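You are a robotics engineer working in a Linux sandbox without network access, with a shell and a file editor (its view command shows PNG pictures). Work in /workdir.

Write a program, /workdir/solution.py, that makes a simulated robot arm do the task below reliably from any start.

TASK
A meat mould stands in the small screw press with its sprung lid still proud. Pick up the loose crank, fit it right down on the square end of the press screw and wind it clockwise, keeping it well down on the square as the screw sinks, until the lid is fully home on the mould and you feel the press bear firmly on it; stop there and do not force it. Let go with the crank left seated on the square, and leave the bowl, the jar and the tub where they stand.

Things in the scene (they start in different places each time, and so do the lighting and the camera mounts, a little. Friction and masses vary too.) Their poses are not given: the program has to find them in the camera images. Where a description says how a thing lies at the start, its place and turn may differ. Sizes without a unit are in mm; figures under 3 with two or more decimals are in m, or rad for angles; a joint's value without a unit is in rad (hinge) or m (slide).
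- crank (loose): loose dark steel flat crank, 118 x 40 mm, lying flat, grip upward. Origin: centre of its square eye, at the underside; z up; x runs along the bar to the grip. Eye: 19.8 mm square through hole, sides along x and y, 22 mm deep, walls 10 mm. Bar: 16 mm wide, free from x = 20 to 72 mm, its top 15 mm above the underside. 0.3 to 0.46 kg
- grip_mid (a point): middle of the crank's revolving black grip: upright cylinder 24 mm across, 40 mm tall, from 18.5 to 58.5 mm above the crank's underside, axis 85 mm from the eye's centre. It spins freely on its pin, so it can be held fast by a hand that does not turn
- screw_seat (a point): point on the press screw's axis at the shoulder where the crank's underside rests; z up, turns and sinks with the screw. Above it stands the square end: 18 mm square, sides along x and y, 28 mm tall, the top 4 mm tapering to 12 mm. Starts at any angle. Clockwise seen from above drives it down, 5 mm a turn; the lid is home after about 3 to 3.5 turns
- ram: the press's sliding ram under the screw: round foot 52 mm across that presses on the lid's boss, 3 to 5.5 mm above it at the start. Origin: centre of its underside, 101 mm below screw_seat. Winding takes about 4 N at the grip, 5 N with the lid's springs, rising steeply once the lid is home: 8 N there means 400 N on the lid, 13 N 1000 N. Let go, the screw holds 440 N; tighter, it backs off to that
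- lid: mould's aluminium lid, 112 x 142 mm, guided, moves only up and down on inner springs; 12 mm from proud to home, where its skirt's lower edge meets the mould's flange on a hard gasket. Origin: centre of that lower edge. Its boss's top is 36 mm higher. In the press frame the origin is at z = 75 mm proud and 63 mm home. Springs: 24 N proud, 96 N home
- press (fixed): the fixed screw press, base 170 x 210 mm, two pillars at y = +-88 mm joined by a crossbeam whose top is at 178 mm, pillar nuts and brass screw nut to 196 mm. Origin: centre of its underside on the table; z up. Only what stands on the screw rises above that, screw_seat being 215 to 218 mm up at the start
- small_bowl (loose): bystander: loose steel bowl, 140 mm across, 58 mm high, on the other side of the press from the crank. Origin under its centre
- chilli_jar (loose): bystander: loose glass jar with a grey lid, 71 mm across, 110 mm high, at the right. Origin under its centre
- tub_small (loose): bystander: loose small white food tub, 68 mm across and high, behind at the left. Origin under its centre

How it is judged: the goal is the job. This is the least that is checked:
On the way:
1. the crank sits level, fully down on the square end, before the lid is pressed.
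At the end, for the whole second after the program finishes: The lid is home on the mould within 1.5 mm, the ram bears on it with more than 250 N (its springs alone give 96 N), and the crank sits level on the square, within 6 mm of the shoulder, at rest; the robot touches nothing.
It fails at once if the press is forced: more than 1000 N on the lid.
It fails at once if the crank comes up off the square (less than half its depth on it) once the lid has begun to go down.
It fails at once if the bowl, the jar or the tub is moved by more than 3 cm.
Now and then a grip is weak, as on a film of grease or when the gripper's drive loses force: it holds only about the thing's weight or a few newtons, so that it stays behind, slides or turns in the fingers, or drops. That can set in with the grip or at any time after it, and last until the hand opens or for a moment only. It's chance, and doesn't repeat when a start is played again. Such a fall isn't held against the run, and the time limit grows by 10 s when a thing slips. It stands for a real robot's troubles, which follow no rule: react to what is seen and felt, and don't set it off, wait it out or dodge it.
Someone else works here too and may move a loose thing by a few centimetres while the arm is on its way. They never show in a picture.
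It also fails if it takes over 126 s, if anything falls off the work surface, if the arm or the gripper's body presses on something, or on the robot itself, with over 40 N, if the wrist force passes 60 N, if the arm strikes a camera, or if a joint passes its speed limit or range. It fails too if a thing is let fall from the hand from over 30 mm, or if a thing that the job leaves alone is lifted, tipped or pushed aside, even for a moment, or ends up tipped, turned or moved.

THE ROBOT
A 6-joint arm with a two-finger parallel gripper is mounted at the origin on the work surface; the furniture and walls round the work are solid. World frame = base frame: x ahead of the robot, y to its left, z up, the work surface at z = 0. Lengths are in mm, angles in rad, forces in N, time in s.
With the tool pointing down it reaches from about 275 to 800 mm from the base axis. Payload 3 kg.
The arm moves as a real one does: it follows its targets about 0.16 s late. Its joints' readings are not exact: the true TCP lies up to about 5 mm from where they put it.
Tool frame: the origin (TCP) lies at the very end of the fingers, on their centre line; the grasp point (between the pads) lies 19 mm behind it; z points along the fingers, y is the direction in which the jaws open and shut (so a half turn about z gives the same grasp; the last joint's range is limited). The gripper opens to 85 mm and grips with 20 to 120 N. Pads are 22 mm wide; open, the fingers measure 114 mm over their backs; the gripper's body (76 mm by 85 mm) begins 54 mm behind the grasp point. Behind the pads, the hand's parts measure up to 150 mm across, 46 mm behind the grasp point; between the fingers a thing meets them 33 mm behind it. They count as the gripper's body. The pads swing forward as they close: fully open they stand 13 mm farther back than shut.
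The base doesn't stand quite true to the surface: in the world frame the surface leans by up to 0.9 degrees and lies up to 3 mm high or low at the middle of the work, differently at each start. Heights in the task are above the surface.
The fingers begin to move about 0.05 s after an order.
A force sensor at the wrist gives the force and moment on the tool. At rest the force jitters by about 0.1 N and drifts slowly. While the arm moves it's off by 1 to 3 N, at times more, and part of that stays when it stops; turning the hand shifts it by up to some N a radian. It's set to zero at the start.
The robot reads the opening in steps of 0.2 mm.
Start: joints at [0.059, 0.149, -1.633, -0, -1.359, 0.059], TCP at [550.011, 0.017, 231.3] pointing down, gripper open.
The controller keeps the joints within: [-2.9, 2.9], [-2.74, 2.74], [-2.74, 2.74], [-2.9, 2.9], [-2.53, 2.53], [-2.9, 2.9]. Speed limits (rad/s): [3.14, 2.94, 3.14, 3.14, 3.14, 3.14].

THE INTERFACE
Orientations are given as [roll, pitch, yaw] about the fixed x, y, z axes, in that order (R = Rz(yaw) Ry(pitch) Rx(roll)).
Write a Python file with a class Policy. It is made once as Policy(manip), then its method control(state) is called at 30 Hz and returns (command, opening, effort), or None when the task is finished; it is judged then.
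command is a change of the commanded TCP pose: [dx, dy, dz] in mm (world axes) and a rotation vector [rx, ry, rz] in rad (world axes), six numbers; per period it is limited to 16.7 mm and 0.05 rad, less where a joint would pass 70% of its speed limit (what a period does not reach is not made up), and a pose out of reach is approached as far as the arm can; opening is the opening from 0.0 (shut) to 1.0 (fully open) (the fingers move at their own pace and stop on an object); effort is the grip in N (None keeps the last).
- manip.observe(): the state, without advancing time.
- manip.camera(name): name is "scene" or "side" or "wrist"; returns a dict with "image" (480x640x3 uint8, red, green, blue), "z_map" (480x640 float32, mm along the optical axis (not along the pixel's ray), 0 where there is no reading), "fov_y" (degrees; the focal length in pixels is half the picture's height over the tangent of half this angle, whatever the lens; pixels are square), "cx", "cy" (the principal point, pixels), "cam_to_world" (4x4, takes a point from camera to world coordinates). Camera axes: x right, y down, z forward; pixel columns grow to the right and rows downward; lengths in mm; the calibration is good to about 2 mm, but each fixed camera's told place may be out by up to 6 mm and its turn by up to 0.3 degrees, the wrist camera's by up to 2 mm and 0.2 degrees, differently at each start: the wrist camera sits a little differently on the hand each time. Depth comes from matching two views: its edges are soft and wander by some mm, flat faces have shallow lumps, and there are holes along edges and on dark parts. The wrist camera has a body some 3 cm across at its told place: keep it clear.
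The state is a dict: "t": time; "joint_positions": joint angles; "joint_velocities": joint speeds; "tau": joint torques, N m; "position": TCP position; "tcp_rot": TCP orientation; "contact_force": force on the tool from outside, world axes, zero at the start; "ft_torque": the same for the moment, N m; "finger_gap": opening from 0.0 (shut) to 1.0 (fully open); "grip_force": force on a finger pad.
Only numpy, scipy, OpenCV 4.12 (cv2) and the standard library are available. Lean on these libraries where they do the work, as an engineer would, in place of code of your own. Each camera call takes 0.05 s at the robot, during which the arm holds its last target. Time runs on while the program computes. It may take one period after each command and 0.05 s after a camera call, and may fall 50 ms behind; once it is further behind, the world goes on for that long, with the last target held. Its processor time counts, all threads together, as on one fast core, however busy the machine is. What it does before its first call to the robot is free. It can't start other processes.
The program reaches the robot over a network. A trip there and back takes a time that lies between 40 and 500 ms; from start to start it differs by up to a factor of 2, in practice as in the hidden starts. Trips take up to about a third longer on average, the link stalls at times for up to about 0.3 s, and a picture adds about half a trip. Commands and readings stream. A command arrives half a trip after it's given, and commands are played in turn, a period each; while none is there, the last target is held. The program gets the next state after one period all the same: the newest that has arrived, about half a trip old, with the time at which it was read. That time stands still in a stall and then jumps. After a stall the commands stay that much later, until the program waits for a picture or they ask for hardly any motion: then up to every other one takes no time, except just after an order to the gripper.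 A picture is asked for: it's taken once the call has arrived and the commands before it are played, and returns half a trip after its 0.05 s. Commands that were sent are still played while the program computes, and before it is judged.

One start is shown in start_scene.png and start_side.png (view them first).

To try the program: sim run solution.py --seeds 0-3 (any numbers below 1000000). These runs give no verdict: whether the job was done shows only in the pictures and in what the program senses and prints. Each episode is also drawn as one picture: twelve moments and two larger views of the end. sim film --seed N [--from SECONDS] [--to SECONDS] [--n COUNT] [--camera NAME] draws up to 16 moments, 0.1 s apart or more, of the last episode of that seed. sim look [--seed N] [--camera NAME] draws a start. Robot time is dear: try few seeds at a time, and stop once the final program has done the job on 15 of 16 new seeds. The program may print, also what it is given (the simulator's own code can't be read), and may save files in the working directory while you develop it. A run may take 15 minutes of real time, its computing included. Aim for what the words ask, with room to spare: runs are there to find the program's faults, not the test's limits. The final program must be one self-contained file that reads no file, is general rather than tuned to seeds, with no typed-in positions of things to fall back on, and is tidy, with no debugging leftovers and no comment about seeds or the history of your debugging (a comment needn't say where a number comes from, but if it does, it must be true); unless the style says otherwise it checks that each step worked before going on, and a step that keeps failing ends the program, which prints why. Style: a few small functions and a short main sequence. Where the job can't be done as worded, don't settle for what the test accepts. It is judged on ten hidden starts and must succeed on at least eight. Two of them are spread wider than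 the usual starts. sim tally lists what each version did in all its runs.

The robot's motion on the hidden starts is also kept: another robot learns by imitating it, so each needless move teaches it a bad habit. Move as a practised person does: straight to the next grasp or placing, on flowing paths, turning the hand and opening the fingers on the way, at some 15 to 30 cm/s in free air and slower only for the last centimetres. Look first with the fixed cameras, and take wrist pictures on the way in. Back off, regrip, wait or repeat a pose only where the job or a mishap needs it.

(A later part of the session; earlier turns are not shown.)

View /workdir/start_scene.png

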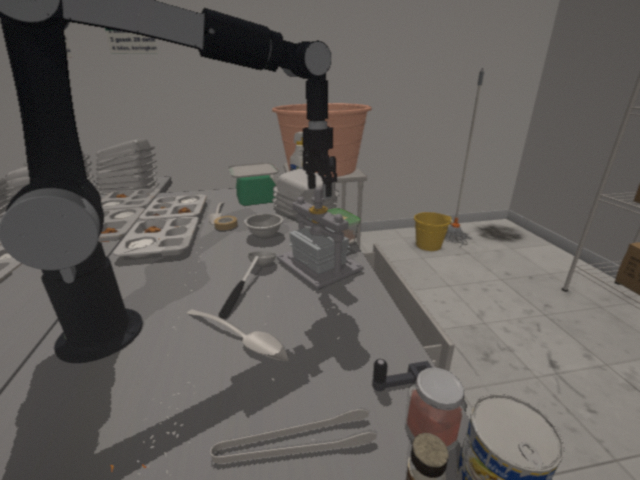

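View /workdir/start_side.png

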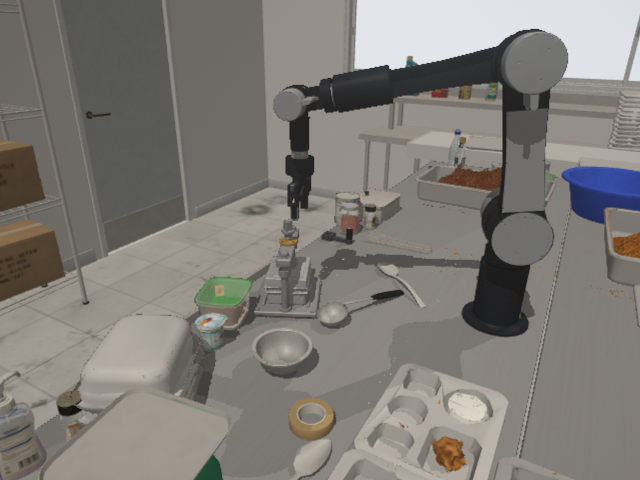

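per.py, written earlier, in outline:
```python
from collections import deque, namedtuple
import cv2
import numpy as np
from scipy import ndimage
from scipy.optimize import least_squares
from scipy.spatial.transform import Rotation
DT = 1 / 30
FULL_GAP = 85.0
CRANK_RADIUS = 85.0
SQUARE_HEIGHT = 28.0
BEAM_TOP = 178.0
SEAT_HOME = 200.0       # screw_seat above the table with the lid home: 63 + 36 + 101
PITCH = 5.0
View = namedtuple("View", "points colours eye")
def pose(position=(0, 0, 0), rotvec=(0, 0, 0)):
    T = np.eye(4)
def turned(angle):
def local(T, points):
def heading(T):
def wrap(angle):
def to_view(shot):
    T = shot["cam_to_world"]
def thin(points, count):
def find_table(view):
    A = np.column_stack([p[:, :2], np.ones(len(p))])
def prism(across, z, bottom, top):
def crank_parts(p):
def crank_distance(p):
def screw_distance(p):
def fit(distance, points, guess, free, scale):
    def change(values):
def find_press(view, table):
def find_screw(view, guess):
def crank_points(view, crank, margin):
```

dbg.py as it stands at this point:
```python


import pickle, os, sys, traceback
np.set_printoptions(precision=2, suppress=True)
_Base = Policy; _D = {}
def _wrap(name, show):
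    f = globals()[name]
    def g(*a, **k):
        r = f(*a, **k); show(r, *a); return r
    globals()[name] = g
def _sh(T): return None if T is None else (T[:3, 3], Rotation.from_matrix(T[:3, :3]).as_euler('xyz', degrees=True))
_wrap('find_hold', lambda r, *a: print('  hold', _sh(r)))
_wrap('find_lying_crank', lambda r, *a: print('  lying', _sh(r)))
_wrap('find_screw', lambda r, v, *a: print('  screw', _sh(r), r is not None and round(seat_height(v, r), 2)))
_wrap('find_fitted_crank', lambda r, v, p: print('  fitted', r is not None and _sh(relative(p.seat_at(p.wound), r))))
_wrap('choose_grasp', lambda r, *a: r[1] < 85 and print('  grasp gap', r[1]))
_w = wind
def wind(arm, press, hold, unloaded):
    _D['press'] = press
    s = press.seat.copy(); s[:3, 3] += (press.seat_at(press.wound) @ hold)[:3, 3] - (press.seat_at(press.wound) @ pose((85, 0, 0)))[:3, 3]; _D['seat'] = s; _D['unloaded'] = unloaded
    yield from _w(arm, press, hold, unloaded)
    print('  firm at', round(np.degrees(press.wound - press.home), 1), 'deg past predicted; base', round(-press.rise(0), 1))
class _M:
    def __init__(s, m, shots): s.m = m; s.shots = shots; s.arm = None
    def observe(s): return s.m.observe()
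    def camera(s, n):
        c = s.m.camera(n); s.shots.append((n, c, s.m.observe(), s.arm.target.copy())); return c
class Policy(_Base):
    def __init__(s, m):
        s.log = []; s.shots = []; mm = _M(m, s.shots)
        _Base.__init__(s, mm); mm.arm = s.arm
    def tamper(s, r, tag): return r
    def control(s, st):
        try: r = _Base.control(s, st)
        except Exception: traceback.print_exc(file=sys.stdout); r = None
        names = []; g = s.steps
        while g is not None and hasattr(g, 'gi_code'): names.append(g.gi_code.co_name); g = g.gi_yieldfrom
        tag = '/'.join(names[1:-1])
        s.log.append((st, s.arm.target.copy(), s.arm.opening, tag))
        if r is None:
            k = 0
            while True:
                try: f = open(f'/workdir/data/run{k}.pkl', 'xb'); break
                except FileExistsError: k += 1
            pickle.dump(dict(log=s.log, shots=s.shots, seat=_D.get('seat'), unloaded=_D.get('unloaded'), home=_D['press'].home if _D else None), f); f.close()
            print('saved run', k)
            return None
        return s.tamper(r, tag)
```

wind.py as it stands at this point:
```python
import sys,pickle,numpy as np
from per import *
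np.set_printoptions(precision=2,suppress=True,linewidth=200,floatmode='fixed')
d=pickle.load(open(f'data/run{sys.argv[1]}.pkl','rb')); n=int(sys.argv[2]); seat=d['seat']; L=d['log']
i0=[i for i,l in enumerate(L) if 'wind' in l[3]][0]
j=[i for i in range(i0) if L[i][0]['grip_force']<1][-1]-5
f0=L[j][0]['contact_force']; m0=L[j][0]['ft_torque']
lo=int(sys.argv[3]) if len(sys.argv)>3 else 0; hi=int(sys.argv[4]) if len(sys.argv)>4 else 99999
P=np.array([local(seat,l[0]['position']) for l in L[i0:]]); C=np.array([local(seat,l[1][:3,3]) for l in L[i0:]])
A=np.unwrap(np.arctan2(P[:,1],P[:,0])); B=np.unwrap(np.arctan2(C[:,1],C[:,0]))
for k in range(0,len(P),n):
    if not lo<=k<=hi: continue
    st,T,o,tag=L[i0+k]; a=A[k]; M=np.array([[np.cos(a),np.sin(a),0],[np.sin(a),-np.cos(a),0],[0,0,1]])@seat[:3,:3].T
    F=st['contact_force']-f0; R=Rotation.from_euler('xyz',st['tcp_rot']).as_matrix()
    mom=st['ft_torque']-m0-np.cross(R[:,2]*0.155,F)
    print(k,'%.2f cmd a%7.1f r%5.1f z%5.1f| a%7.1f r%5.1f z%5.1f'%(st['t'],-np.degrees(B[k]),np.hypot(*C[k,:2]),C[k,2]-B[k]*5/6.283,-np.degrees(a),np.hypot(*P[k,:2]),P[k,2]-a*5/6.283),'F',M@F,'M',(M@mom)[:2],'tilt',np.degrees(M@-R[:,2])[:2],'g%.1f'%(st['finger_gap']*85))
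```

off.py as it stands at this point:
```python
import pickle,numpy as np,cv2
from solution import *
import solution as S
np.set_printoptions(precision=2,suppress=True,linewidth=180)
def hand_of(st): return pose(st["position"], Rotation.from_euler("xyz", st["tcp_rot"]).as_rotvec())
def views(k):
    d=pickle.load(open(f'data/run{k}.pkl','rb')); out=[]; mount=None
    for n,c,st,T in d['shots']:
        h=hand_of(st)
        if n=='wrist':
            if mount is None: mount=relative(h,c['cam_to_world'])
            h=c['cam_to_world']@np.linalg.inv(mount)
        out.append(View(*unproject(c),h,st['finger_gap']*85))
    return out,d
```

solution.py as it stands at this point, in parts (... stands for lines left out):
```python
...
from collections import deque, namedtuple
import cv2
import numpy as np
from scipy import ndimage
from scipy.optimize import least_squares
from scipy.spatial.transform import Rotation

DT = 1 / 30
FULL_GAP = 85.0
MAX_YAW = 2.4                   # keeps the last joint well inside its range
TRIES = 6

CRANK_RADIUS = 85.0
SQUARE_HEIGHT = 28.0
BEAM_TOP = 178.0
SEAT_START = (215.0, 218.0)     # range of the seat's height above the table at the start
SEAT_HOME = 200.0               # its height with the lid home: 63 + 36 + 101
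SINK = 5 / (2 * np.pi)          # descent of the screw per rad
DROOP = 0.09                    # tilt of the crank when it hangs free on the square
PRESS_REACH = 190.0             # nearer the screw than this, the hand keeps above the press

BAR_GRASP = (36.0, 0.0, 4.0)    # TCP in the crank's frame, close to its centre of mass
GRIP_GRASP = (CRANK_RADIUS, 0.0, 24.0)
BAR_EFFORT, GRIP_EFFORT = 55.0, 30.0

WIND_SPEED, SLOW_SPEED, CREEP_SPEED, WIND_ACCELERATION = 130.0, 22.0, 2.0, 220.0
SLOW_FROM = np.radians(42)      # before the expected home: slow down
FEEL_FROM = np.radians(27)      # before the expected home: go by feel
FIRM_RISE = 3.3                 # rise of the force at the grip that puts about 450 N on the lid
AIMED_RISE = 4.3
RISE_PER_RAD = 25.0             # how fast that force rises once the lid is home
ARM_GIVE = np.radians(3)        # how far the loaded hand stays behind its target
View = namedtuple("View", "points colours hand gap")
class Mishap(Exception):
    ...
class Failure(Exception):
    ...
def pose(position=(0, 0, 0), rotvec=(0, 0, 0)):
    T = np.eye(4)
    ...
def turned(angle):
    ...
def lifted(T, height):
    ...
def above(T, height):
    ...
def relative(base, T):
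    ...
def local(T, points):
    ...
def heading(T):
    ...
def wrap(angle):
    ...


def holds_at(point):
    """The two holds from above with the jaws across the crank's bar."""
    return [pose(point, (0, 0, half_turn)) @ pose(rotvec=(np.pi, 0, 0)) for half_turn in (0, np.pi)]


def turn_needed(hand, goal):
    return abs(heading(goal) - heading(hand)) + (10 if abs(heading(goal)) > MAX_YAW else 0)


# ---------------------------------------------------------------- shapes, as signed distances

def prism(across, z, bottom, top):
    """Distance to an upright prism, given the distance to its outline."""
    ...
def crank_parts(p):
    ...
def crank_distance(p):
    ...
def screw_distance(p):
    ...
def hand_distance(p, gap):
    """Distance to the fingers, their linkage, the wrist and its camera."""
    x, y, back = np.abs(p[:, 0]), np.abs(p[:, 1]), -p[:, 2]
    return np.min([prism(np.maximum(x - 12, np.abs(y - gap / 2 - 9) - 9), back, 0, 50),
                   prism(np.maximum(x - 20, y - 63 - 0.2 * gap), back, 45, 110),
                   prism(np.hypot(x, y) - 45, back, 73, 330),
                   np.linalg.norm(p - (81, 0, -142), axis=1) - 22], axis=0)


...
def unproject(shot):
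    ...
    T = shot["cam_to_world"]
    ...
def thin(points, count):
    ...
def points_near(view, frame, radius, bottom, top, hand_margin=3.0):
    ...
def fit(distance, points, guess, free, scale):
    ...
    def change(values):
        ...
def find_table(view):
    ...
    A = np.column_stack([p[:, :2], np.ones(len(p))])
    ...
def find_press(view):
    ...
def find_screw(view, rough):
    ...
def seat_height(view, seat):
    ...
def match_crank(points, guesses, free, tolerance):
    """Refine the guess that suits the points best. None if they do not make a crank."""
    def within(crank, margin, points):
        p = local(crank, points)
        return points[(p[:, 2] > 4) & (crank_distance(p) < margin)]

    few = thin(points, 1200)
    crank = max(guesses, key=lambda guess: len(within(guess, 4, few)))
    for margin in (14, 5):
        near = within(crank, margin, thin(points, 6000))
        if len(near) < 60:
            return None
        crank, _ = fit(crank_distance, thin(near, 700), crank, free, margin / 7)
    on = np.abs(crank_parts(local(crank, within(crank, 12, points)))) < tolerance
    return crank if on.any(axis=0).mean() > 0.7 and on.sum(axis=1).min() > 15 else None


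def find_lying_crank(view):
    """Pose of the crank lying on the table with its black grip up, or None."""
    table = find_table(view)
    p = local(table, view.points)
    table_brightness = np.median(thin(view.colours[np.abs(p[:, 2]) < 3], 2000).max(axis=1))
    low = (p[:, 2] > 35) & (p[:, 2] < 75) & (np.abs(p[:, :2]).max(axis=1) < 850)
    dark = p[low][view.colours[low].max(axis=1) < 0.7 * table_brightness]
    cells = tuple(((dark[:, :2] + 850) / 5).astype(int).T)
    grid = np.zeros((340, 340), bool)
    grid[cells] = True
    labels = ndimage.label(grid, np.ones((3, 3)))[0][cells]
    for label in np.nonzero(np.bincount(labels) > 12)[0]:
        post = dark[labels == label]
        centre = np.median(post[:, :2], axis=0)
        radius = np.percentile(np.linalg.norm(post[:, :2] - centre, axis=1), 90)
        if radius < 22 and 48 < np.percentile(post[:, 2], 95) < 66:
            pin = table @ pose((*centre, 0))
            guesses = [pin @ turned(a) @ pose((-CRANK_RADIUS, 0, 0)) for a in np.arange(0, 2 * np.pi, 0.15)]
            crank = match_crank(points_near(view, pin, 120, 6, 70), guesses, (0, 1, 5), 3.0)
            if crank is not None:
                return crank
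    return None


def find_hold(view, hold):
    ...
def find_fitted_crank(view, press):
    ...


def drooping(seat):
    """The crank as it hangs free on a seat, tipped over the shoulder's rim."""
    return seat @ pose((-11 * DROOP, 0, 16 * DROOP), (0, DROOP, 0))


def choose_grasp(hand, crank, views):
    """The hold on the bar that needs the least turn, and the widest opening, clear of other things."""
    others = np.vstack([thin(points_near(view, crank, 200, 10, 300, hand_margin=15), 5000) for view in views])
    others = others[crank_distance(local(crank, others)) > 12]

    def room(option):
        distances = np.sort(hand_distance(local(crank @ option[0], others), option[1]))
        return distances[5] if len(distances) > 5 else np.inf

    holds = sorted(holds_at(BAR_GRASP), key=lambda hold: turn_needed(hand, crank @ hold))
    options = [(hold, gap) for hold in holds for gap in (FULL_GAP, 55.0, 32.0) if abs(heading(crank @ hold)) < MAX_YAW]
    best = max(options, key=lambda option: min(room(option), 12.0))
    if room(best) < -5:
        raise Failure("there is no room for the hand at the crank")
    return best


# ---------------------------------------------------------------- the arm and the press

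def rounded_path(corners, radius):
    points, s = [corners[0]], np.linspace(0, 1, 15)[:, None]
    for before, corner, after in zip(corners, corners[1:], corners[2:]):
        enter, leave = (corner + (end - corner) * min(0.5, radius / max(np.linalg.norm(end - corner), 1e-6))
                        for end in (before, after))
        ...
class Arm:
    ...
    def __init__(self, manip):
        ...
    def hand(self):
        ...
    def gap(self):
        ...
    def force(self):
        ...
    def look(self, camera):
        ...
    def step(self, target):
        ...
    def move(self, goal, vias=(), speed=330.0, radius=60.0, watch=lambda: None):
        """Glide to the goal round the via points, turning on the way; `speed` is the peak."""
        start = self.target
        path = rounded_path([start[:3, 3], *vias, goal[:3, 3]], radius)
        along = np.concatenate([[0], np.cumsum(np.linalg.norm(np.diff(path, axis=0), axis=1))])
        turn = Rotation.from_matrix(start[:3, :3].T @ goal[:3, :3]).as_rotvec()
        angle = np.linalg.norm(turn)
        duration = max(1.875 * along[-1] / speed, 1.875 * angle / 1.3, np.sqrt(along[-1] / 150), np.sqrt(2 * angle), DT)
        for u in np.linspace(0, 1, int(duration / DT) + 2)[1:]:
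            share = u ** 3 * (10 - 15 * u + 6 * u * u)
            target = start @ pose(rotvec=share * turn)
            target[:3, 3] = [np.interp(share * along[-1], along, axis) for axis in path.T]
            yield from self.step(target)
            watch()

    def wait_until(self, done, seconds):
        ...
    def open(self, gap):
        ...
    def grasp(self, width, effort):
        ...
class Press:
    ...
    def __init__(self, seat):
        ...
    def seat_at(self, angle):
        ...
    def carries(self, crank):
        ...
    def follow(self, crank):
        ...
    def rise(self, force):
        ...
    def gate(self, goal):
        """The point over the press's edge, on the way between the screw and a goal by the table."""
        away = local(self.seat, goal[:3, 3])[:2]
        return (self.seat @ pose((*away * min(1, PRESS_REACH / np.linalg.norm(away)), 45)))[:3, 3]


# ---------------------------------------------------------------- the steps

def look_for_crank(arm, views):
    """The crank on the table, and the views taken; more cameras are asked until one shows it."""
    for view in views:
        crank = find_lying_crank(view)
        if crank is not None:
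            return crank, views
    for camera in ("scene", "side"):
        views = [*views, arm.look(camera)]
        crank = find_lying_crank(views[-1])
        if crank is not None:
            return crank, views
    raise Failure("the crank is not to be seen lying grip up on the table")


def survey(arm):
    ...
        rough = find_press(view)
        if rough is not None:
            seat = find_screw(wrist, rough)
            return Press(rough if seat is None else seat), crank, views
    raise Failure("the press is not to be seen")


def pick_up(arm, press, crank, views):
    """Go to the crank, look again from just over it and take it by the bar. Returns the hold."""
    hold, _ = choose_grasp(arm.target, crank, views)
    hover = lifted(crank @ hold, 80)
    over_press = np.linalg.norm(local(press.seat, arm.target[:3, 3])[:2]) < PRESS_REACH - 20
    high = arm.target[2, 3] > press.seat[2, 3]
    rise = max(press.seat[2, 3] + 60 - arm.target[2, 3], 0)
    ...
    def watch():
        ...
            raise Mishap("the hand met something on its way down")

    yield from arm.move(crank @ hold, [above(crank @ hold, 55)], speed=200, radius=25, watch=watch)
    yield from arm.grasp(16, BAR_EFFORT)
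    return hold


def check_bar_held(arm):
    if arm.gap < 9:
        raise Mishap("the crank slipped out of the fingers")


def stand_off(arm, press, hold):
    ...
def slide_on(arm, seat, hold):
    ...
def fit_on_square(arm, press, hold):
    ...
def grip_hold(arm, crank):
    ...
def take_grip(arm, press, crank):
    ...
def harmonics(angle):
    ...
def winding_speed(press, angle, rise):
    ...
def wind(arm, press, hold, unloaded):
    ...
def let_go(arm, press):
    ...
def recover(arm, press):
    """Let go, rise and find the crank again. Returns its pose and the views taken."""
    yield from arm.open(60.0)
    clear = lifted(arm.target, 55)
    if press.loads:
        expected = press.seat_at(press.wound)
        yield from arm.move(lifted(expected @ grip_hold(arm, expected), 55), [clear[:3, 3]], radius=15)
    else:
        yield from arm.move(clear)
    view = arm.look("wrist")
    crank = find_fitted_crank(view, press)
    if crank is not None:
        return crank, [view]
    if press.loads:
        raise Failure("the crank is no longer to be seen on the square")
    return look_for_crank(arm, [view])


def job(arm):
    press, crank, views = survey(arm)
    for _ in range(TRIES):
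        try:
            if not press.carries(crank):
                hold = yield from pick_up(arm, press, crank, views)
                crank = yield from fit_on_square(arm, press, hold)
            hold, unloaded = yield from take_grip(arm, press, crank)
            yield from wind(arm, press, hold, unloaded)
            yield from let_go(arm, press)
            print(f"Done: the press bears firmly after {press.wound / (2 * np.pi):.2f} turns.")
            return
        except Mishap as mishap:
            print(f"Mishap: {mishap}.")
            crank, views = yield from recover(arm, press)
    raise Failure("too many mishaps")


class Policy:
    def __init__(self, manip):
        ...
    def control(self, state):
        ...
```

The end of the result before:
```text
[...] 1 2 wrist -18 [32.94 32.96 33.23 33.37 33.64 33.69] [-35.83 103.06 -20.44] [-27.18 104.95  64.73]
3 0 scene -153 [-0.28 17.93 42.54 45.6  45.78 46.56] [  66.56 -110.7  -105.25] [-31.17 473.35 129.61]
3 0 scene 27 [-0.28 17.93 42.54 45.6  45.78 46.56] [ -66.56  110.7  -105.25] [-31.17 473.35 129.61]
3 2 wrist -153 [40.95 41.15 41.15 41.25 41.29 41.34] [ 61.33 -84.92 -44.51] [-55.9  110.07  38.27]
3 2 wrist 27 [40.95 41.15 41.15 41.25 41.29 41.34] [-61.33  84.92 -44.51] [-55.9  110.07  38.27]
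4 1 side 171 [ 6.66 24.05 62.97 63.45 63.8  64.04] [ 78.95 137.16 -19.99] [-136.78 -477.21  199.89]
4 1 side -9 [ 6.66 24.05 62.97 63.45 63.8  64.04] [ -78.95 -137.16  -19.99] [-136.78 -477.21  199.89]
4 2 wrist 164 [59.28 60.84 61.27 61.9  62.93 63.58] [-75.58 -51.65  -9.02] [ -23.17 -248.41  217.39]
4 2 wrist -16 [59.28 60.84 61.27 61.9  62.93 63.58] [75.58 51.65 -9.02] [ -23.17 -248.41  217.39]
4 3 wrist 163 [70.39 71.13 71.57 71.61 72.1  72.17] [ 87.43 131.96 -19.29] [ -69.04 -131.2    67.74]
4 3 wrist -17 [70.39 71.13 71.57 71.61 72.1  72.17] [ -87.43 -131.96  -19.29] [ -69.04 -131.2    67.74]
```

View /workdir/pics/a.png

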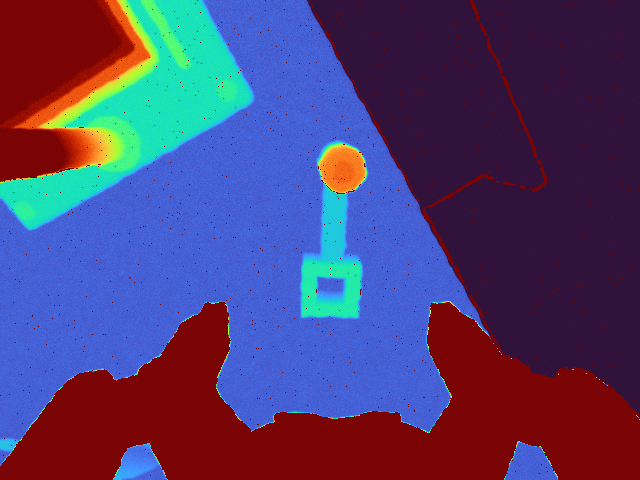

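```bash
cd /workdir; python3 - <<'E'
s=open('solution.py').read()
def rep(a,b):
    global s
    assert s.count(a)==1,(s.count(a),a); s=s.replace(a,b)
rep('''MAX_YAW = 2.4                   # keeps the last joint well inside its range
''','''MAX_TWIST = 2.65                # of the hand against the arm: inside the last joint's range
''')
rep('''def turn_needed(hand, goal):
    return abs(heading(goal) - heading(hand)) + (10 if abs(heading(goal)) > MAX_YAW else 0)
''','''def twist(hand):
    return wrap(heading(hand) - np.arctan2(hand[1, 3], hand[0, 3]))


def turn_needed(hand, goal):
    return abs(twist(goal) - twist(hand)) if abs(twist(goal)) < MAX_TWIST else np.inf
''')
rep('''    """Distance to the fingers, their linkage, the wrist and its camera."""''','''    """Distance to the space that the fingers, their linkage, the wrist and its camera come down through."""''')
rep('''back, 45, 110),''','''back, 45, 330),''')
rep('''np.linalg.norm(p - (81, 0, -142), axis=1) - 22], axis=0)''','''prism(np.hypot(p[:, 0] - 81, y) - 22, back, 120, 330)], axis=0)''')
rep('''    crank = max(guesses, key=lambda guess: len(within(guess, 4, few)))
''','''    crank = max(guesses, key=lambda guess: hits_less_misses(crank_distance(local(guess, few))))
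''')
rep('''        return points[(p[:, 2] > 4) & (crank_distance(p) < margin)]

''','''        return points[(p[:, 2] > 4) & (crank_distance(p) < margin)]

    def hits_less_misses(distances):
        return 2 * np.sum(np.abs(distances) < 5) - np.sum(distances < 14)

''')
a=s.index('def choose_grasp'); b=s.index('# ---------------------------------------------------------------- the arm and')
s=s[:a]+'''def things_round(crank, view):
    """Points on whatever else stands near the crank."""
    points = thin(points_near(view, crank, 240, 10, 260, hand_margin=15), 5000)
    return points[crank_distance(local(crank, points)) > 12]


def room(hand, gap, things):
    """Clearance between the hand and the things, ignoring a few stray points."""
    distances = np.sort(hand_distance(local(hand, things), gap))
    return distances[8] if len(distances) > 8 else np.inf


'''+s[b:]
rep('''        turn = Rotation.from_matrix(start[:3, :3].T @ goal[:3, :3]).as_rotvec()
        angle = np.linalg.norm(turn)
''','''        spin = twist(goal) - twist(start) + np.arctan2(goal[1, 3], goal[0, 3]) - np.arctan2(start[1, 3], start[0, 3])
        tilt = Rotation.from_matrix(relative(turned(spin) @ start, goal)[:3, :3]).as_rotvec()
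        angle = np.hypot(spin, np.linalg.norm(tilt))
''')
rep("target = start @ pose(rotvec=share * turn)","target = turned(share * spin) @ start @ pose(rotvec=share * tilt)")
a=s.index('def look_for_crank'); b=s.index('def check_bar_held')
s=s[:a]+'''def look_for_crank(arm, cameras):
    """The crank on the table and the view that shows it; the cameras are asked in turn."""
    for camera in cameras:
        view = arm.look(camera)
        crank = find_lying_crank(view)
        if crank is not None:
            return crank, view
    raise Failure("the crank is not to be seen lying grip up on the table")


def survey(arm):
    """Find the crank and the press from the start pose."""
    crank, view = look_for_crank(arm, ("scene", "side", "wrist"))
    wrist = arm.look("wrist")
    for rough in map(find_press, (wrist, view)):
        if rough is not None:
            seat = find_screw(wrist, rough)
            return Press(rough if seat is None else seat), crank, view
    raise Failure("the press is not to be seen")


def pick_up(arm, press, crank, view):
    """Go to the crank, look again from just over it and take it by the bar. Returns the hold."""
    things = things_round(crank, view)
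    hold = min(holds_at(BAR_GRASP), key=lambda option: turn_needed(arm.target, crank @ option)
               + 0.2 * max(25 - room(crank @ option, OPENINGS[-1], things), 0))
    hover = lifted(crank @ hold, 80)
    yield from arm.move(hover, press.way_down(arm.target, hover))

    view = arm.look("wrist")
    crank = find_lying_crank(view)
    if crank is None:
        raise Mishap("the crank is not where it was seen")
    things = np.vstack([things, things_round(crank, view)])
    arm.opening = max(OPENINGS, key=lambda gap: min(room(crank @ hold, gap, things), 12))
    if room(crank @ hold, arm.opening, things) < -5:
        raise Mishap("there is no room for the hand at the crank")
    unloaded = arm.force

    def watch():
        if np.linalg.norm(arm.force - unloaded) > 15:
            raise Mishap("the hand met something on its way down")

    yield from arm.move(crank @ hold, [above(crank @ hold, 55)], speed=200, radius=25, watch=watch)
    yield from arm.grasp(16, BAR_EFFORT)
    return hold


'''+s[b:]
rep('''BAR_EFFORT, GRIP_EFFORT =''','''OPENINGS = (FULL_GAP, 55.0, 32.0)   # on the way down to the bar: the widest that has room
BAR_EFFORT, GRIP_EFFORT =''')
rep('''(self.seat @ pose((*away * min(1, PRESS_REACH / np.linalg.norm(away)), 45)))[:3, 3]
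''','''(self.seat @ pose((*away * min(1, PRESS_REACH / np.linalg.norm(away)), 45)))[:3, 3]

    def way_down(self, hand, goal):
        """Via points to a goal by the table: over the press first, if the hand is above it."""
        x, y, z = local(self.seat, hand[:3, 3])
        if z < 0 or np.hypot(x, y) > PRESS_REACH - 20:
            return []
        return [above(hand, max(60 - z, 0)), self.gate(goal)]
''')
rep('''    """Let go, rise and find the crank again. Returns its pose and the views taken."""''','''    """Let go, rise and find the crank again. Returns its pose and the view that shows it."""''')
rep('''    if crank is not None:
        return crank, [view]
    if press.loads:
        raise Failure("the crank is no longer to be seen on the square")
    return look_for_crank(arm, [view])
''','''    if crank is None and press.loads:
        raise Failure("the crank is no longer to be seen on the square")
    if crank is None:
        crank = find_lying_crank(view)
    return look_for_crank(arm, ("scene", "side")) if crank is None else (crank, view)
''')
rep("press, crank, views = survey","press, crank, view = survey"); rep("crank, views)\n                crank =","crank, view)\n                crank ="); rep("crank, views = yield","crank, view = yield")
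open('solution.py','w').write(s)
d=open('dbg.py').read()
d=d.replace("_wrap('choose_grasp', lambda r, *a: r[1] < 85 and print('  grasp gap', r[1]))","_wrap('room', lambda r, h, g, t: r < 25 and print('  room', g, round(r), round(np.degrees(heading(h)))))")
open('dbg.py','w').write(d)
w=open('wind.py').read()
w=w.replace("f0=L[j][0]['contact_force']","f0=d['unloaded']").replace("from per import *","from solution import *")
open('wind.py','w').write(w)
E
cat > t6.py <<'E'
from off import *
import time,glob,sys
for k in range(len(glob.glob('data/run*'))):
  V,d=views(k); out=[]
  for i,v in enumerate(V[:4]):
    t=time.process_time(); cr=find_lying_crank(v); out.append((d['shots'][i][0],None if cr is None else (cr[:2,3].round(),round(np.degrees(heading(cr)))),round(time.process_time()-t,2)))
  print(k,out)
E
OMP_NUM_THREADS=1 python3 t6.py; python3 wind.py 3 6 | cut -c1-120; python3 wind.py 4 6 | tail -32| cut -c1-120
```

```text
0 [('scene', (array([ 492., -313.]), -10), 0.11), ('wrist', None, 0.14), ('wrist', (array([ 489., -314.]), -11), 0.12), ('wrist', None, 0.1)]
1 [('scene', (array([ 506., -360.]), 155), 0.04), ('wrist', (array([ 501., -354.]), 161), 0.08), ('wrist', (array([ 503., -351.]), 162), 0.06), ('wrist', None, 0.07)]
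2 [('scene', (array([ 553., -246.]), 43), 0.08), ('wrist', (array([ 562., -244.]), 40), 0.09), ('wrist', (array([ 563., -244.]), 40), 0.05), ('wrist', (array([ 563., -244.]), 40), 0.05)]
3 [('scene', (array([ 561., -327.]), -153), 0.07), ('wrist', None, 0.14), ('wrist', (array([ 577., -345.]), -153), 0.09), ('wrist', None, 0.03)]
4 [('scene', None, 0.04), ('side', (array([506., 325.]), 171), 0.06), ('wrist', (array([503., 309.]), 164), 0.05), ('wrist', (array([503., 309.]), 163), 0.06)]
0 14.49 cmd a    0.2 r 85.0 z  0.0| a   -0.2 r 85.9 z -6.2 F [-4.39 -0.28 -2.64] M [-0.06 -0.08] tilt [5.26 0.07] g23.1
6 14.69 cmd a    4.6 r 84.9 z -0.0| a   -0.1 r 86.5 z -5.2 F [-12.71  -0.36  -3.13] M [-0.09 -0.31] tilt [4.71 0.10] g23
12 14.89 cmd a   15.0 r 84.8 z -0.1| a   -0.5 r 86.3 z -0.4 F [-8.04  0.06 -2.64] M [-0.01 -0.27] tilt [1.54 0.08] g23.1
18 15.09 cmd a   31.1 r 84.7 z -0.2| a    0.3 r 86.0 z  0.1 F [-3.86  0.10 -2.56] M [ 0.08 -0.26] tilt [0.76 0.03] g23.1
24 15.29 cmd a   48.6 r 84.8 z -0.2| a    6.2 r 85.0 z -0.1 F [-1.23 -0.82 -2.34] M [-0.04 -0.17] tilt [ 0.29 -0.07] g23
30 15.49 cmd a   66.1 r 84.9 z -0.1| a   19.5 r 84.9 z  0.3 F [ 3.01 -4.84 -2.16] M [ 0.10 -0.13] tilt [ 0.08 -0.03] g23
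36 15.69 cmd a   83.6 r 85.0 z -0.1| a   36.7 r 84.9 z  0.4 F [ 2.78 -3.94 -2.32] M [0.20 0.08] tilt [ 0.00 -0.04] g23.1
42 15.89 cmd a  101.2 r 85.0 z -0.0| a   53.8 r 86.1 z  0.6 F [-18.90  -4.19  -6.96] M [ 0.14 -0.50] tilt [ 0.06 -0.03] 
48 16.09 cmd a  118.7 r 84.8 z -0.0| a   70.0 r 86.0 z  1.1 F [-15.74  -3.47  -8.62] M [ 0.20 -0.47] tilt [ 0.18 -0.03] 
54 16.29 cmd a  136.2 r 84.8 z -0.0| a   86.5 r 85.8 z  1.0 F [-10.16  -3.79  -5.75] M [ 0.15 -0.09] tilt [0.04 0.09] g2
60 16.49 cmd a  153.7 r 85.0 z -0.0| a  103.7 r 85.3 z  1.0 F [-1.22 -5.17 -3.62] M [-0.03  0.50] tilt [0.03 0.16] g23.1
66 16.69 cmd a  171.3 r 85.1 z -0.1| a  121.7 r 85.0 z  1.2 F [ 6.14 -5.60 -3.76] M [-0.01  0.43] tilt [0.06 0.01] g23.1
72 16.89 cmd a  188.8 r 84.9 z -0.1| a  138.0 r 86.2 z  0.6 F [-16.02  -5.24  -3.40] M [-0.07 -0.13] tilt [0.16 0.21] g2
78 17.09 cmd a  206.3 r 84.9 z -0.1| a  154.8 r 85.8 z  0.7 F [-8.06 -4.53 -4.35] M [ 0.11 -0.24] tilt [0.21 0.18] g23.1
84 17.29 cmd a  223.8 r 84.8 z -0.1| a  171.9 r 85.3 z  0.9 F [-3.23 -4.27 -3.90] M [0.24 0.02] tilt [0.17 0.07] g23.1
90 17.49 cmd a  241.4 r 84.9 z -0.1| a  190.2 r 84.8 z  1.3 F [-0.25 -3.82 -5.67] M [0.36 0.26] tilt [-0.02 -0.06] g23.1
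96 17.69 cmd a  258.9 r 84.9 z -0.1| a  211.1 r 84.7 z  1.0 F [ 0.67 -3.91 -2.38] M [0.35 0.21] tilt [-0.15 -0.05] g23.1
102 17.89 cmd a  276.4 r 84.9 z -0.0| a  230.2 r 84.8 z  0.8 F [-5.35 -3.15 -4.56] M [ 0.48 -0.02] tilt [-0.06  0.00] g2
108 18.09 cmd a  293.9 r 84.8 z -0.1| a  247.2 r 85.2 z -1.0 F [-6.10 -4.61  3.90] M [ 0.30 -0.54] tilt [ 0.42 -0.05] g2
114 18.29 cmd a  311.5 r 84.8 z -0.2| a  264.7 r 85.0 z -0.9 F [-5.62 -5.15  1.15] M [ 0.22 -0.34] tilt [ 0.46 -0.21] g2
120 18.49 cmd a  329.0 r 84.7 z -0.3| a  281.9 r 84.9 z -0.8 F [-6.84 -5.38 -1.51] M [ 0.16 -0.36] tilt [ 0.38 -0.28] g2
126 18.69 cmd a  346.5 r 84.6 z -0.6| a  299.0 r 84.9 z -0.7 F [-4.97 -5.52 -0.77] M [ 0.14 -0.51] tilt [ 0.27 -0.31] g2
132 18.89 cmd a  364.0 r 84.5 z -0.8| a  316.2 r 84.8 z -0.5 F [-4.31 -5.20 -4.09] M [ 0.20 -0.30] tilt [ 0.16 -0.29] g2
138 19.09 cmd a  381.6 r 84.3 z -1.0| a  333.0 r 85.7 z -0.6 F [-17.95  -5.21  -7.59] M [ 0.13 -0.94] tilt [ 0.27 -0.24]
144 19.29 cmd a  399.1 r 84.1 z -1.0| a  349.4 r 85.5 z -0.2 F [-13.26  -5.31  -6.26] M [ 0.11 -0.59] tilt [ 0.27 -0.20]
150 19.49 cmd a  416.6 r 84.0 z -1.0| a  366.0 r 84.8 z -0.1 F [ 3.92 -5.77 -1.58] M [ 0.08 -0.07] tilt [ 0.19 -0.21] g2
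156 19.69 cmd a  434.1 r 84.1 z -0.9| a  383.7 r 84.6 z -0.1 F [14.15 -5.78  3.10] M [0.02 0.04] tilt [-0.11 -0.22] g23.
162 19.89 cmd a  451.7 r 84.1 z -0.8| a  401.2 r 84.4 z -0.1 F [22.94 -4.44  8.77] M [ 0.18 -0.04] tilt [-0.48 -0.15] g2
168 20.09 cmd a  469.2 r 84.0 z -0.8| a  418.2 r 85.1 z  0.1 F [ 5.70 -4.36  2.88] M [ 0.15 -0.21] tilt [-0.43  0.00] g2
174 20.29 cmd a  486.7 r 84.0 z -0.9| a  435.3 r 84.5 z  0.1 F [21.48 -5.77  9.32] M [-0.17  0.50] tilt [-0.55  0.26] g2
180 20.49 cmd a  504.2 r 84.1 z -0.9| a  453.3 r 84.2 z  0.4 F [29.26 -4.56  9.49] M [-0.00  0.53] tilt [-0.59  0.43] g2
186 20.69 cmd a  521.8 r 84.4 z -0.9| a  471.6 r 83.9 z  0.7 F [31.62 -3.21  6.22] M [0.25 0.82] tilt [-0.57  0.46] g23.
192 20.88 cmd a  539.3 r 84.5 z -0.9| a  489.5 r 84.4 z  1.0 F [17.00 -5.30  2.03] M [-0.05  0.77] tilt [-0.46  0.35] g2
198 21.09 cmd a  556.8 r 84.5 z -0.8| a  508.6 r 85.4 z  0.4 F [ 0.76 -4.64  1.96] M [ 0.09 -0.11] tilt [-0.43  0.16] g2
204 21.29 cmd a  574.4 r 84.5 z -0.6| a  525.9 r 85.3 z  0.4 F [ 2.18 -5.12  1.93] M [ 0.06 -0.12] tilt [-0.38  0.24] g2
210 21.49 cmd a  591.9 r 84.6 z -0.4| a  543.3 r 85.1 z  0.4 F [ 2.13 -3.93  0.42] M [0.27 0.04] tilt [-0.35  0.32] g23.
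216 21.69 cmd a  609.4 r 84.6 z -0.3| a  560.6 r 84.9 z  0.4 F [ 1.54 -4.48  1.77] M [0.21 0.28] tilt [-0.32  0.39] g23.
222 21.89 cmd a  626.9 r 84.5 z -0.3| a  578.0 r 84.6 z  0.5 F [ 5.02 -2.74  0.86] M [ 0.49 -0.04] tilt [-0.28  0.47] g2
228 22.09 cmd a  644.5 r 84.2 z -0.5| a  595.4 r 84.8 z  0.3 F [-3.82 -3.78 -0.50] M [ 0.38 -0.27] tilt [0.06 0.49] g23.
234 22.29 cmd a  662.0 r 83.9 z -0.7| a  613.5 r 84.5 z -0.4 F [ 4.07 -3.93  1.08] M [0.41 0.06] tilt [0.31 0.27] g23.1
240 22.49 cmd a  679.5 r 83.8 z -0.9| a  631.3 r 84.4 z -0.4 F [ 4.80 -5.10 -0.26] M [0.28 0.19] tilt [0.30 0.18] g23.1
246 22.69 cmd a  697.0 r 83.8 z -1.2| a  649.0 r 84.3 z -0.4 F [ 6.77 -5.15 -0.55] M [0.31 0.14] tilt [0.27 0.07] g23.1
252 22.89 cmd a  714.6 r 84.1 z -1.2| a  666.7 r 84.3 z -0.4 F [ 9.00 -3.56  0.52] M [0.59 0.01] tilt [ 0.21 -0.04] g23.
258 23.09 cmd a  732.1 r 84.6 z -1.1| a  684.3 r 84.6 z -0.4 F [ 3.22 -5.25 -0.84] M [ 0.34 -0.06] tilt [ 0.15 -0.16] g2
264 23.29 cmd a  749.6 r 85.1 z -0.9| a  700.7 r 85.4 z -0.6 F [-14.39  -4.70  -3.88] M [ 0.31 -0.79] tilt [ 0.18 -0.07]
270 23.49 cmd a  767.1 r 85.8 z -0.6| a  717.4 r 85.2 z -0.3 F [-8.68 -5.64 -3.47] M [ 0.18 -0.41] tilt [ 0.16 -0.06] g2
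276 23.69 cmd a  784.7 r 86.4 z -0.4| a  734.0 r 84.8 z -0.2 F [ 6.29 -6.17  1.36] M [0.10 0.10] tilt [ 0.16 -0.05] g23.
282 23.89 cmd a  802.2 r 86.8 z -0.2| a  751.5 r 84.8 z -0.0 F [ 9.87 -5.41  2.25] M [0.21 0.10] tilt [-0.08 -0.12] g23.
288 24.09 cmd a  819.7 r 86.8 z -0.2| a  769.1 r 85.1 z  0.1 F [ 2.01 -5.24 -0.12] M [ 0.19 -0.16] tilt [-0.23 -0.05] g2
294 24.24 cmd a  837.2 r 86.2 z -0.5| a  781.8 r 85.4 z  0.6 F [-6.25 -6.14 -3.73] M [ 0.02 -0.23] tilt [-0.10 -0.04] g2
300 24.49 cmd a  854.8 r 85.6 z -0.7| a  803.6 r 84.8 z  0.4 F [13.50 -5.99  4.74] M [-0.04  0.57] tilt [-0.29  0.21] g2
306 24.69 cmd a  872.3 r 85.1 z -0.9| a  818.5 r 84.6 z  0.6 F [20.53 -6.97  3.25] M [-0.16  0.80] tilt [-0.30  0.30] g2
312 24.89 cmd a  889.8 r 84.8 z -1.0| a  836.9 r 84.3 z  0.8 F [27.03 -4.93  4.11] M [0.21 0.75] tilt [-0.37  0.21] g23.
318 25.09 cmd a  907.3 r 84.5 z -1.0| a  855.5 r 85.5 z  0.5 F [-2.85 -5.85 -0.86] M [0.04 0.15] tilt [-0.32  0.08] g23.
324 25.29 cmd a  924.9 r 84.5 z -0.9| a  873.0 r 85.4 z  0.4 F [ 2.45 -5.54  0.32] M [0.13 0.03] tilt [-0.33  0.12] g23.
330 25.49 cmd a  942.4 r 84.8 z -0.6| a  890.4 r 85.2 z  0.4 F [ 1.62 -5.99  2.47] M [0.09 0.35] tilt [-0.35  0.16] g23.
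336 25.69 cmd a  959.9 r 85.2 z -0.4| a  907.8 r 85.0 z  0.5 F [ 4.11 -5.25  2.95] M [0.24 0.11] tilt [-0.37  0.22] g23.
342 25.89 cmd a  977.4 r 85.3 z -0.4| a  925.3 r 84.8 z  0.5 F [ 4.32 -4.63 -0.91] M [0.34 0.08] tilt [-0.36  0.31] g23.
348 26.09 cmd a  995.0 r 85.2 z -0.5| a  942.8 r 84.6 z  0.5 F [ 3.78 -4.42  0.09] M [0.38 0.18] tilt [-0.28  0.40] g23.
354 26.29 cmd a 1012.5 r 84.6 z -0.8| a  960.1 r 84.9 z -0.5 F [-4.93 -4.95  1.86] M [ 0.36 -0.23] tilt [0.19 0.37] g23.
360 26.49 cmd a 1030.0 r 84.1 z -1.1| a  977.9 r 84.6 z -0.6 F [ 1.45 -5.90  2.25] M [0.23 0.03] tilt [0.38 0.25] g23.1
366 26.69 cmd a 1047.5 r 83.6 z -1.5| a  995.4 r 84.4 z -0.6 F [ 4.13 -6.40  0.37] M [0.19 0.03] tilt [0.37 0.21] g23.1
372 26.89 cmd a 1065.1 r 83.5 z -1.7| a 1013.3 r 84.4 z -0.6 F [ 6.26 -6.15 -0.03] M [ 0.26 -0.05] tilt [0.29 0.07] g23.
378 27.09 cmd a 1082.6 r 83.9 z -1.7| a 1030.9 r 84.3 z -0.5 F [ 7.42 -5.81 -0.10] M [0.35 0.21] tilt [ 0.20 -0.03] g23.
384 27.29 cmd a 1098.2 r 84.5 z -1.5| a 1048.4 r 85.1 z -0.7 F [-9.01 -5.87 -2.96] M [ 0.26 -0.53] tilt [ 0.16 -0.14] g2
390 27.49 cmd a 1107.8 r 85.0 z -1.3| a 1064.7 r 85.3 z -0.7 F [-11.43  -7.12  -3.61] M [ 0.06 -0.50] tilt [ 0.17 -0.04]
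396 27.69 cmd a 1111.7 r 85.2 z -1.3| a 1081.3 r 85.1 z -0.5 F [-2.69 -6.24 -1.76] M [ 0.21 -0.36] tilt [ 0.15 -0.05] g2
402 27.89 cmd a 1114.6 r 85.4 z -1.2| a 1095.4 r 84.8 z -0.4 F [ 6.81 -5.98  1.70] M [ 0.21 -0.04] tilt [ 0.17 -0.04] g2
408 28.09 cmd a 1117.6 r 85.7 z -1.1| a 1104.2 r 84.9 z -0.3 F [ 6.54 -5.85  1.26] M [ 0.23 -0.06] tilt [ 0.09 -0.09] g2
414 28.29 cmd a 1120.6 r 86.0 z -1.1| a 1108.1 r 84.9 z -0.3 F [ 7.07 -6.46  2.08] M [ 0.15 -0.05] tilt [ 0.03 -0.10] g2
420 28.49 cmd a 1123.5 r 86.3 z -1.0| a 1111.2 r 84.9 z -0.3 F [ 6.86 -5.50  1.93] M [ 0.28 -0.01] tilt [ 0.01 -0.10] g2
426 28.69 cmd a 1126.5 r 86.5 z -0.9| a 1114.2 r 84.9 z -0.3 F [ 6.34 -6.04  1.83] M [0.20 0.06] tilt [-0.02 -0.10] g23.
432 28.89 cmd a 1128.7 r 86.7 z -0.8| a 1117.2 r 85.0 z -0.2 F [ 6.78 -5.86  1.54] M [ 0.22 -0.03] tilt [-0.04 -0.10] g2
438 29.09 cmd a 1131.5 r 87.0 z -0.8| a 1120.3 r 85.0 z -0.2 F [ 6.70 -6.56  1.39] M [ 0.11 -0.03] tilt [-0.06 -0.10] g2
444 29.29 cmd a 1134.1 r 87.2 z -0.7| a 1123.1 r 85.0 z -0.1 F [ 6.86 -6.49  1.66] M [ 0.11 -0.06] tilt [-0.07 -0.09] g2
450 29.49 cmd a 1136.8 r 87.4 z -0.7| a 1125.6 r 85.0 z -0.1 F [ 4.38 -6.22  1.33] M [0.15 0.04] tilt [-0.08 -0.08] g23.
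456 29.68 cmd a 1139.7 r 87.6 z -0.6| a 1128.2 r 85.2 z -0.1 F [ 0.14 -6.06 -0.17] M [ 0.17 -0.31] tilt [-0.07 -0.08] g2
462 29.89 cmd a 1142.4 r 87.7 z -0.6| a 1130.8 r 85.6 z -0.0 F [-9.14 -6.70 -2.70] M [ 0.08 -0.62] tilt [-0.05 -0.07] g2
468 30.09 cmd a 1144.1 r 87.7 z -0.6| a 1133.5 r 85.8 z -0.0 F [-14.35  -6.78  -4.53] M [ 0.07 -0.63] tilt [ 0.04 -0.09]
474 30.29 cmd a 1147.1 r 87.7 z -0.6| a 1136.3 r 85.8 z  0.3 F [-18.09  -5.88  -7.13] M [ 0.19 -0.56] tilt [ 0.18 -0.14]
480 30.49 cmd a 1150.0 r 87.7 z -0.6| a 1138.7 r 85.8 z  0.5 F [-16.67  -6.37  -6.14] M [ 0.11 -0.53] tilt [ 0.18 -0.14]
486 30.69 cmd a 1152.5 r 87.7 z -0.7| a 1140.7 r 85.7 z  0.5 F [-14.05  -6.55  -5.25] M [ 0.08 -0.56] tilt [ 0.14 -0.14]
492 30.89 cmd a 1155.1 r 87.7 z -0.7| a 1143.6 r 85.7 z  0.4 F [-11.39  -6.50  -3.66] M [ 0.07 -0.42] tilt [ 0.10 -0.12]
498 31.09 cmd a 1157.7 r 87.7 z -0.7| a 1146.5 r 85.6 z  0.3 F [-8.51 -6.41 -1.66] M [ 0.07 -0.37] tilt [ 0.05 -0.10] g2
504 31.29 cmd a 1160.5 r 87.7 z -0.7| a 1148.9 r 85.5 z  0.2 F [-6.54 -6.52 -0.55] M [ 0.06 -0.28] tilt [ 0.01 -0.08] g2
510 31.48 cmd a 1163.0 r 87.7 z -0.7| a 1151.4 r 85.5 z  0.2 F [-3.95 -6.14  0.13] M [ 0.13 -0.28] tilt [-0.03 -0.06] g2
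516 31.69 cmd a 1164.5 r 87.7 z -0.7| a 1154.1 r 85.4 z  0.1 F [-1.58 -7.67  1.84] M [ 0.10 -0.24] tilt [-0.06 -0.03] g2
522 31.89 cmd a 1165.2 r 87.7 z -0.7| a 1156.8 r 85.4 z  0.0 F [ 0.71 -8.26  2.77] M [ 0.22 -0.22] tilt [-0.10  0.01] g2
528 32.09 cmd a 1166.0 r 87.8 z -0.7| a 1159.3 r 85.3 z -0.0 F [ 2.59 -9.90  3.91] M [ 0.16 -0.14] tilt [-0.12  0.04] g2
534 32.29 cmd a 1166.1 r 87.8 z -0.7| a 1160.6 r 85.3 z -0.1 F [  3.26 -10.04   4.76] M [ 0.24 -0.12] tilt [-0.14  0.06]
540 32.49 cmd a 1166.1 r 87.8 z  1.0| a 1161.5 r 85.3 z -0.1 F [  4.12 -10.56   5.04] M [ 0.23 -0.14] tilt [-0.14  0.07]
546 32.69 cmd a 1166.1 r 88.0 z 24.1| a 1162.4 r 85.3 z -0.0 F [ 0.07 -0.63 -0.20] M [-0.20 -0.01] tilt [-0.13  0.04] g3
552 32.89 cmd a 1166.1 r 88.2 z 50.7| a 1164.2 r 86.7 z  0.2 F [ 0.24 -0.76 -0.33] M [-0.23 -0.05] tilt [-0.12  0.04] g5
354 26.10 cmd a 1012.5 r 82.8 z -1.7| a  968.9 r 84.1 z -0.4 F [ 8.47 -5.18  0.61] M [0.31 0.23] tilt [-0.20  0.21] g23.
360 26.30 cmd a 1029.1 r 82.7 z -1.9| a  986.9 r 83.9 z -0.5 F [11.29 -6.06  1.14] M [0.19 0.34] tilt [-0.24  0.21] g23.
366 26.50 cmd a 1040.2 r 82.8 z -2.0| a 1003.7 r 84.8 z -0.9 F [-12.44  -6.45  -1.90] M [ 0.07 -0.41] tilt [-0.12  0.33]
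372 26.70 cmd a 1045.1 r 82.9 z -2.0| a 1020.2 r 84.7 z -0.8 F [-5.61 -5.93 -2.23] M [ 0.13 -0.34] tilt [-0.03  0.38] g2
378 26.90 cmd a 1048.1 r 83.1 z -2.0| a 1033.2 r 84.7 z -0.7 F [-4.67 -6.28 -1.56] M [ 0.08 -0.06] tilt [0.03 0.37] g23.
384 27.10 cmd a 1051.1 r 83.2 z -2.0| a 1040.5 r 84.6 z -0.7 F [-2.84 -6.60 -1.03] M [ 0.03 -0.11] tilt [0.05 0.35] g23.
390 27.30 cmd a 1054.0 r 83.4 z -2.0| a 1043.7 r 84.6 z -0.8 F [-1.59 -5.81 -0.26] M [ 0.16 -0.06] tilt [0.05 0.34] g23.
396 27.50 cmd a 1057.0 r 83.6 z -2.0| a 1046.6 r 84.6 z -0.8 F [-1.07 -6.44  0.56] M [0.06 0.01] tilt [0.06 0.34] g23.1
402 27.70 cmd a 1060.0 r 83.8 z -2.0| a 1049.5 r 84.6 z -0.8 F [ 0.62 -6.47  1.62] M [ 0.05 -0.07] tilt [0.06 0.33] g23.
408 27.90 cmd a 1062.9 r 84.0 z -2.0| a 1052.4 r 84.6 z -0.8 F [ 0.59 -5.74  1.51] M [0.18 0.11] tilt [0.07 0.33] g23.1
414 28.10 cmd a 1065.9 r 84.3 z -1.9| a 1055.3 r 84.6 z -0.8 F [ 2.22 -6.29  2.15] M [0.09 0.01] tilt [0.08 0.33] g23.1
420 28.30 cmd a 1068.9 r 84.6 z -1.9| a 1058.2 r 84.6 z -0.8 F [ 2.69 -6.11  2.34] M [0.12 0.09] tilt [0.09 0.32] g23.1
426 28.50 cmd a 1071.8 r 84.8 z -1.8| a 1061.1 r 84.6 z -0.8 F [ 3.70 -6.07  2.64] M [0.13 0.08] tilt [0.11 0.32] g23.1
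432 28.70 cmd a 1074.8 r 85.1 z -1.8| a 1064.1 r 84.6 z -0.8 F [ 5.10 -6.29  2.77] M [ 0.09 -0.04] tilt [0.12 0.32] g23.
438 28.90 cmd a 1077.8 r 85.5 z -1.7| a 1067.1 r 84.6 z -0.8 F [ 5.10 -6.62  2.71] M [0.05 0.04] tilt [0.13 0.31] g23.1
444 29.10 cmd a 1080.7 r 85.8 z -1.7| a 1070.1 r 84.7 z -0.8 F [ 4.65 -6.43  2.31] M [0.08 0.17] tilt [0.14 0.31] g23.1
450 29.30 cmd a 1083.7 r 86.1 z -1.6| a 1073.1 r 84.7 z -0.8 F [ 5.09 -6.35  3.16] M [0.08 0.08] tilt [0.16 0.30] g23.1
456 29.50 cmd a 1086.7 r 86.3 z -1.6| a 1076.1 r 84.8 z -0.8 F [ 0.96 -5.81  1.57] M [0.18 0.03] tilt [0.18 0.30] g23.1
462 29.70 cmd a 1089.6 r 86.5 z -1.5| a 1079.0 r 85.2 z -0.8 F [-7.57 -5.82 -1.57] M [ 0.16 -0.25] tilt [0.22 0.29] g23.
468 29.90 cmd a 1092.6 r 86.7 z -1.5| a 1081.8 r 85.3 z -0.8 F [-11.10  -6.38  -2.23] M [ 0.11 -0.33] tilt [0.34 0.25] g
474 30.10 cmd a 1095.5 r 86.8 z -1.6| a 1084.6 r 85.5 z -0.8 F [-16.73  -5.43  -4.10] M [ 0.27 -0.40] tilt [0.47 0.20] g
480 30.30 cmd a 1098.5 r 86.8 z -1.6| a 1087.4 r 85.4 z -0.4 F [-18.02  -6.18  -7.77] M [ 0.16 -0.29] tilt [0.57 0.14] g
486 30.50 cmd a 1101.5 r 86.8 z -1.7| a 1090.4 r 85.4 z -0.5 F [-13.86  -6.08  -5.55] M [ 0.18 -0.26] tilt [0.55 0.13] g
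492 30.70 cmd a 1104.4 r 86.9 z -1.7| a 1093.4 r 85.3 z -0.6 F [-10.50  -5.49  -3.53] M [ 0.28 -0.14] tilt [0.53 0.11] g
498 30.90 cmd a 1107.4 r 87.0 z -1.7| a 1096.4 r 85.2 z -0.7 F [-6.56 -6.05 -1.71] M [ 0.19 -0.11] tilt [0.52 0.09] g23.
504 31.10 cmd a 1110.3 r 87.1 z -1.7| a 1099.4 r 85.2 z -0.7 F [-2.95 -6.84  0.14] M [ 0.22 -0.04] tilt [0.51 0.07] g23.
510 31.30 cmd a 1111.0 r 87.1 z -1.7| a 1102.3 r 85.2 z -0.8 F [-3.30 -8.31  1.34] M [0.25 0.10] tilt [0.47 0.08] g23.1
516 31.50 cmd a 1111.5 r 87.1 z -1.7| a 1105.1 r 85.2 z -0.8 F [-1.22 -9.09  1.78] M [0.33 0.02] tilt [0.43 0.10] g23.1
522 31.70 cmd a 1111.5 r 87.1 z -1.7| a 1106.7 r 85.2 z -0.9 F [ -0.75 -10.06   2.54] M [0.30 0.01] tilt [0.40 0.11] g23
528 31.90 cmd a 1111.5 r 87.2 z  4.8| a 1107.1 r 85.2 z -0.8 F [ -0.72 -10.03   2.72] M [ 0.35 -0.00] tilt [0.40 0.11] g
534 32.10 cmd a 1111.5 r 87.5 z 33.8| a 1109.1 r 85.3 z -0.3 F [-0.36 -0.82  0.70] M [-0.17 -0.04] tilt [0.45 0.03] g49.
540 32.30 cmd a 1111.6 r 87.8 z 52.8| a 1111.0 r 85.5 z  1.1 F [-0.82  0.76  0.79] M [0.06 0.03] tilt [ 0.47 -0.01] g59.
```

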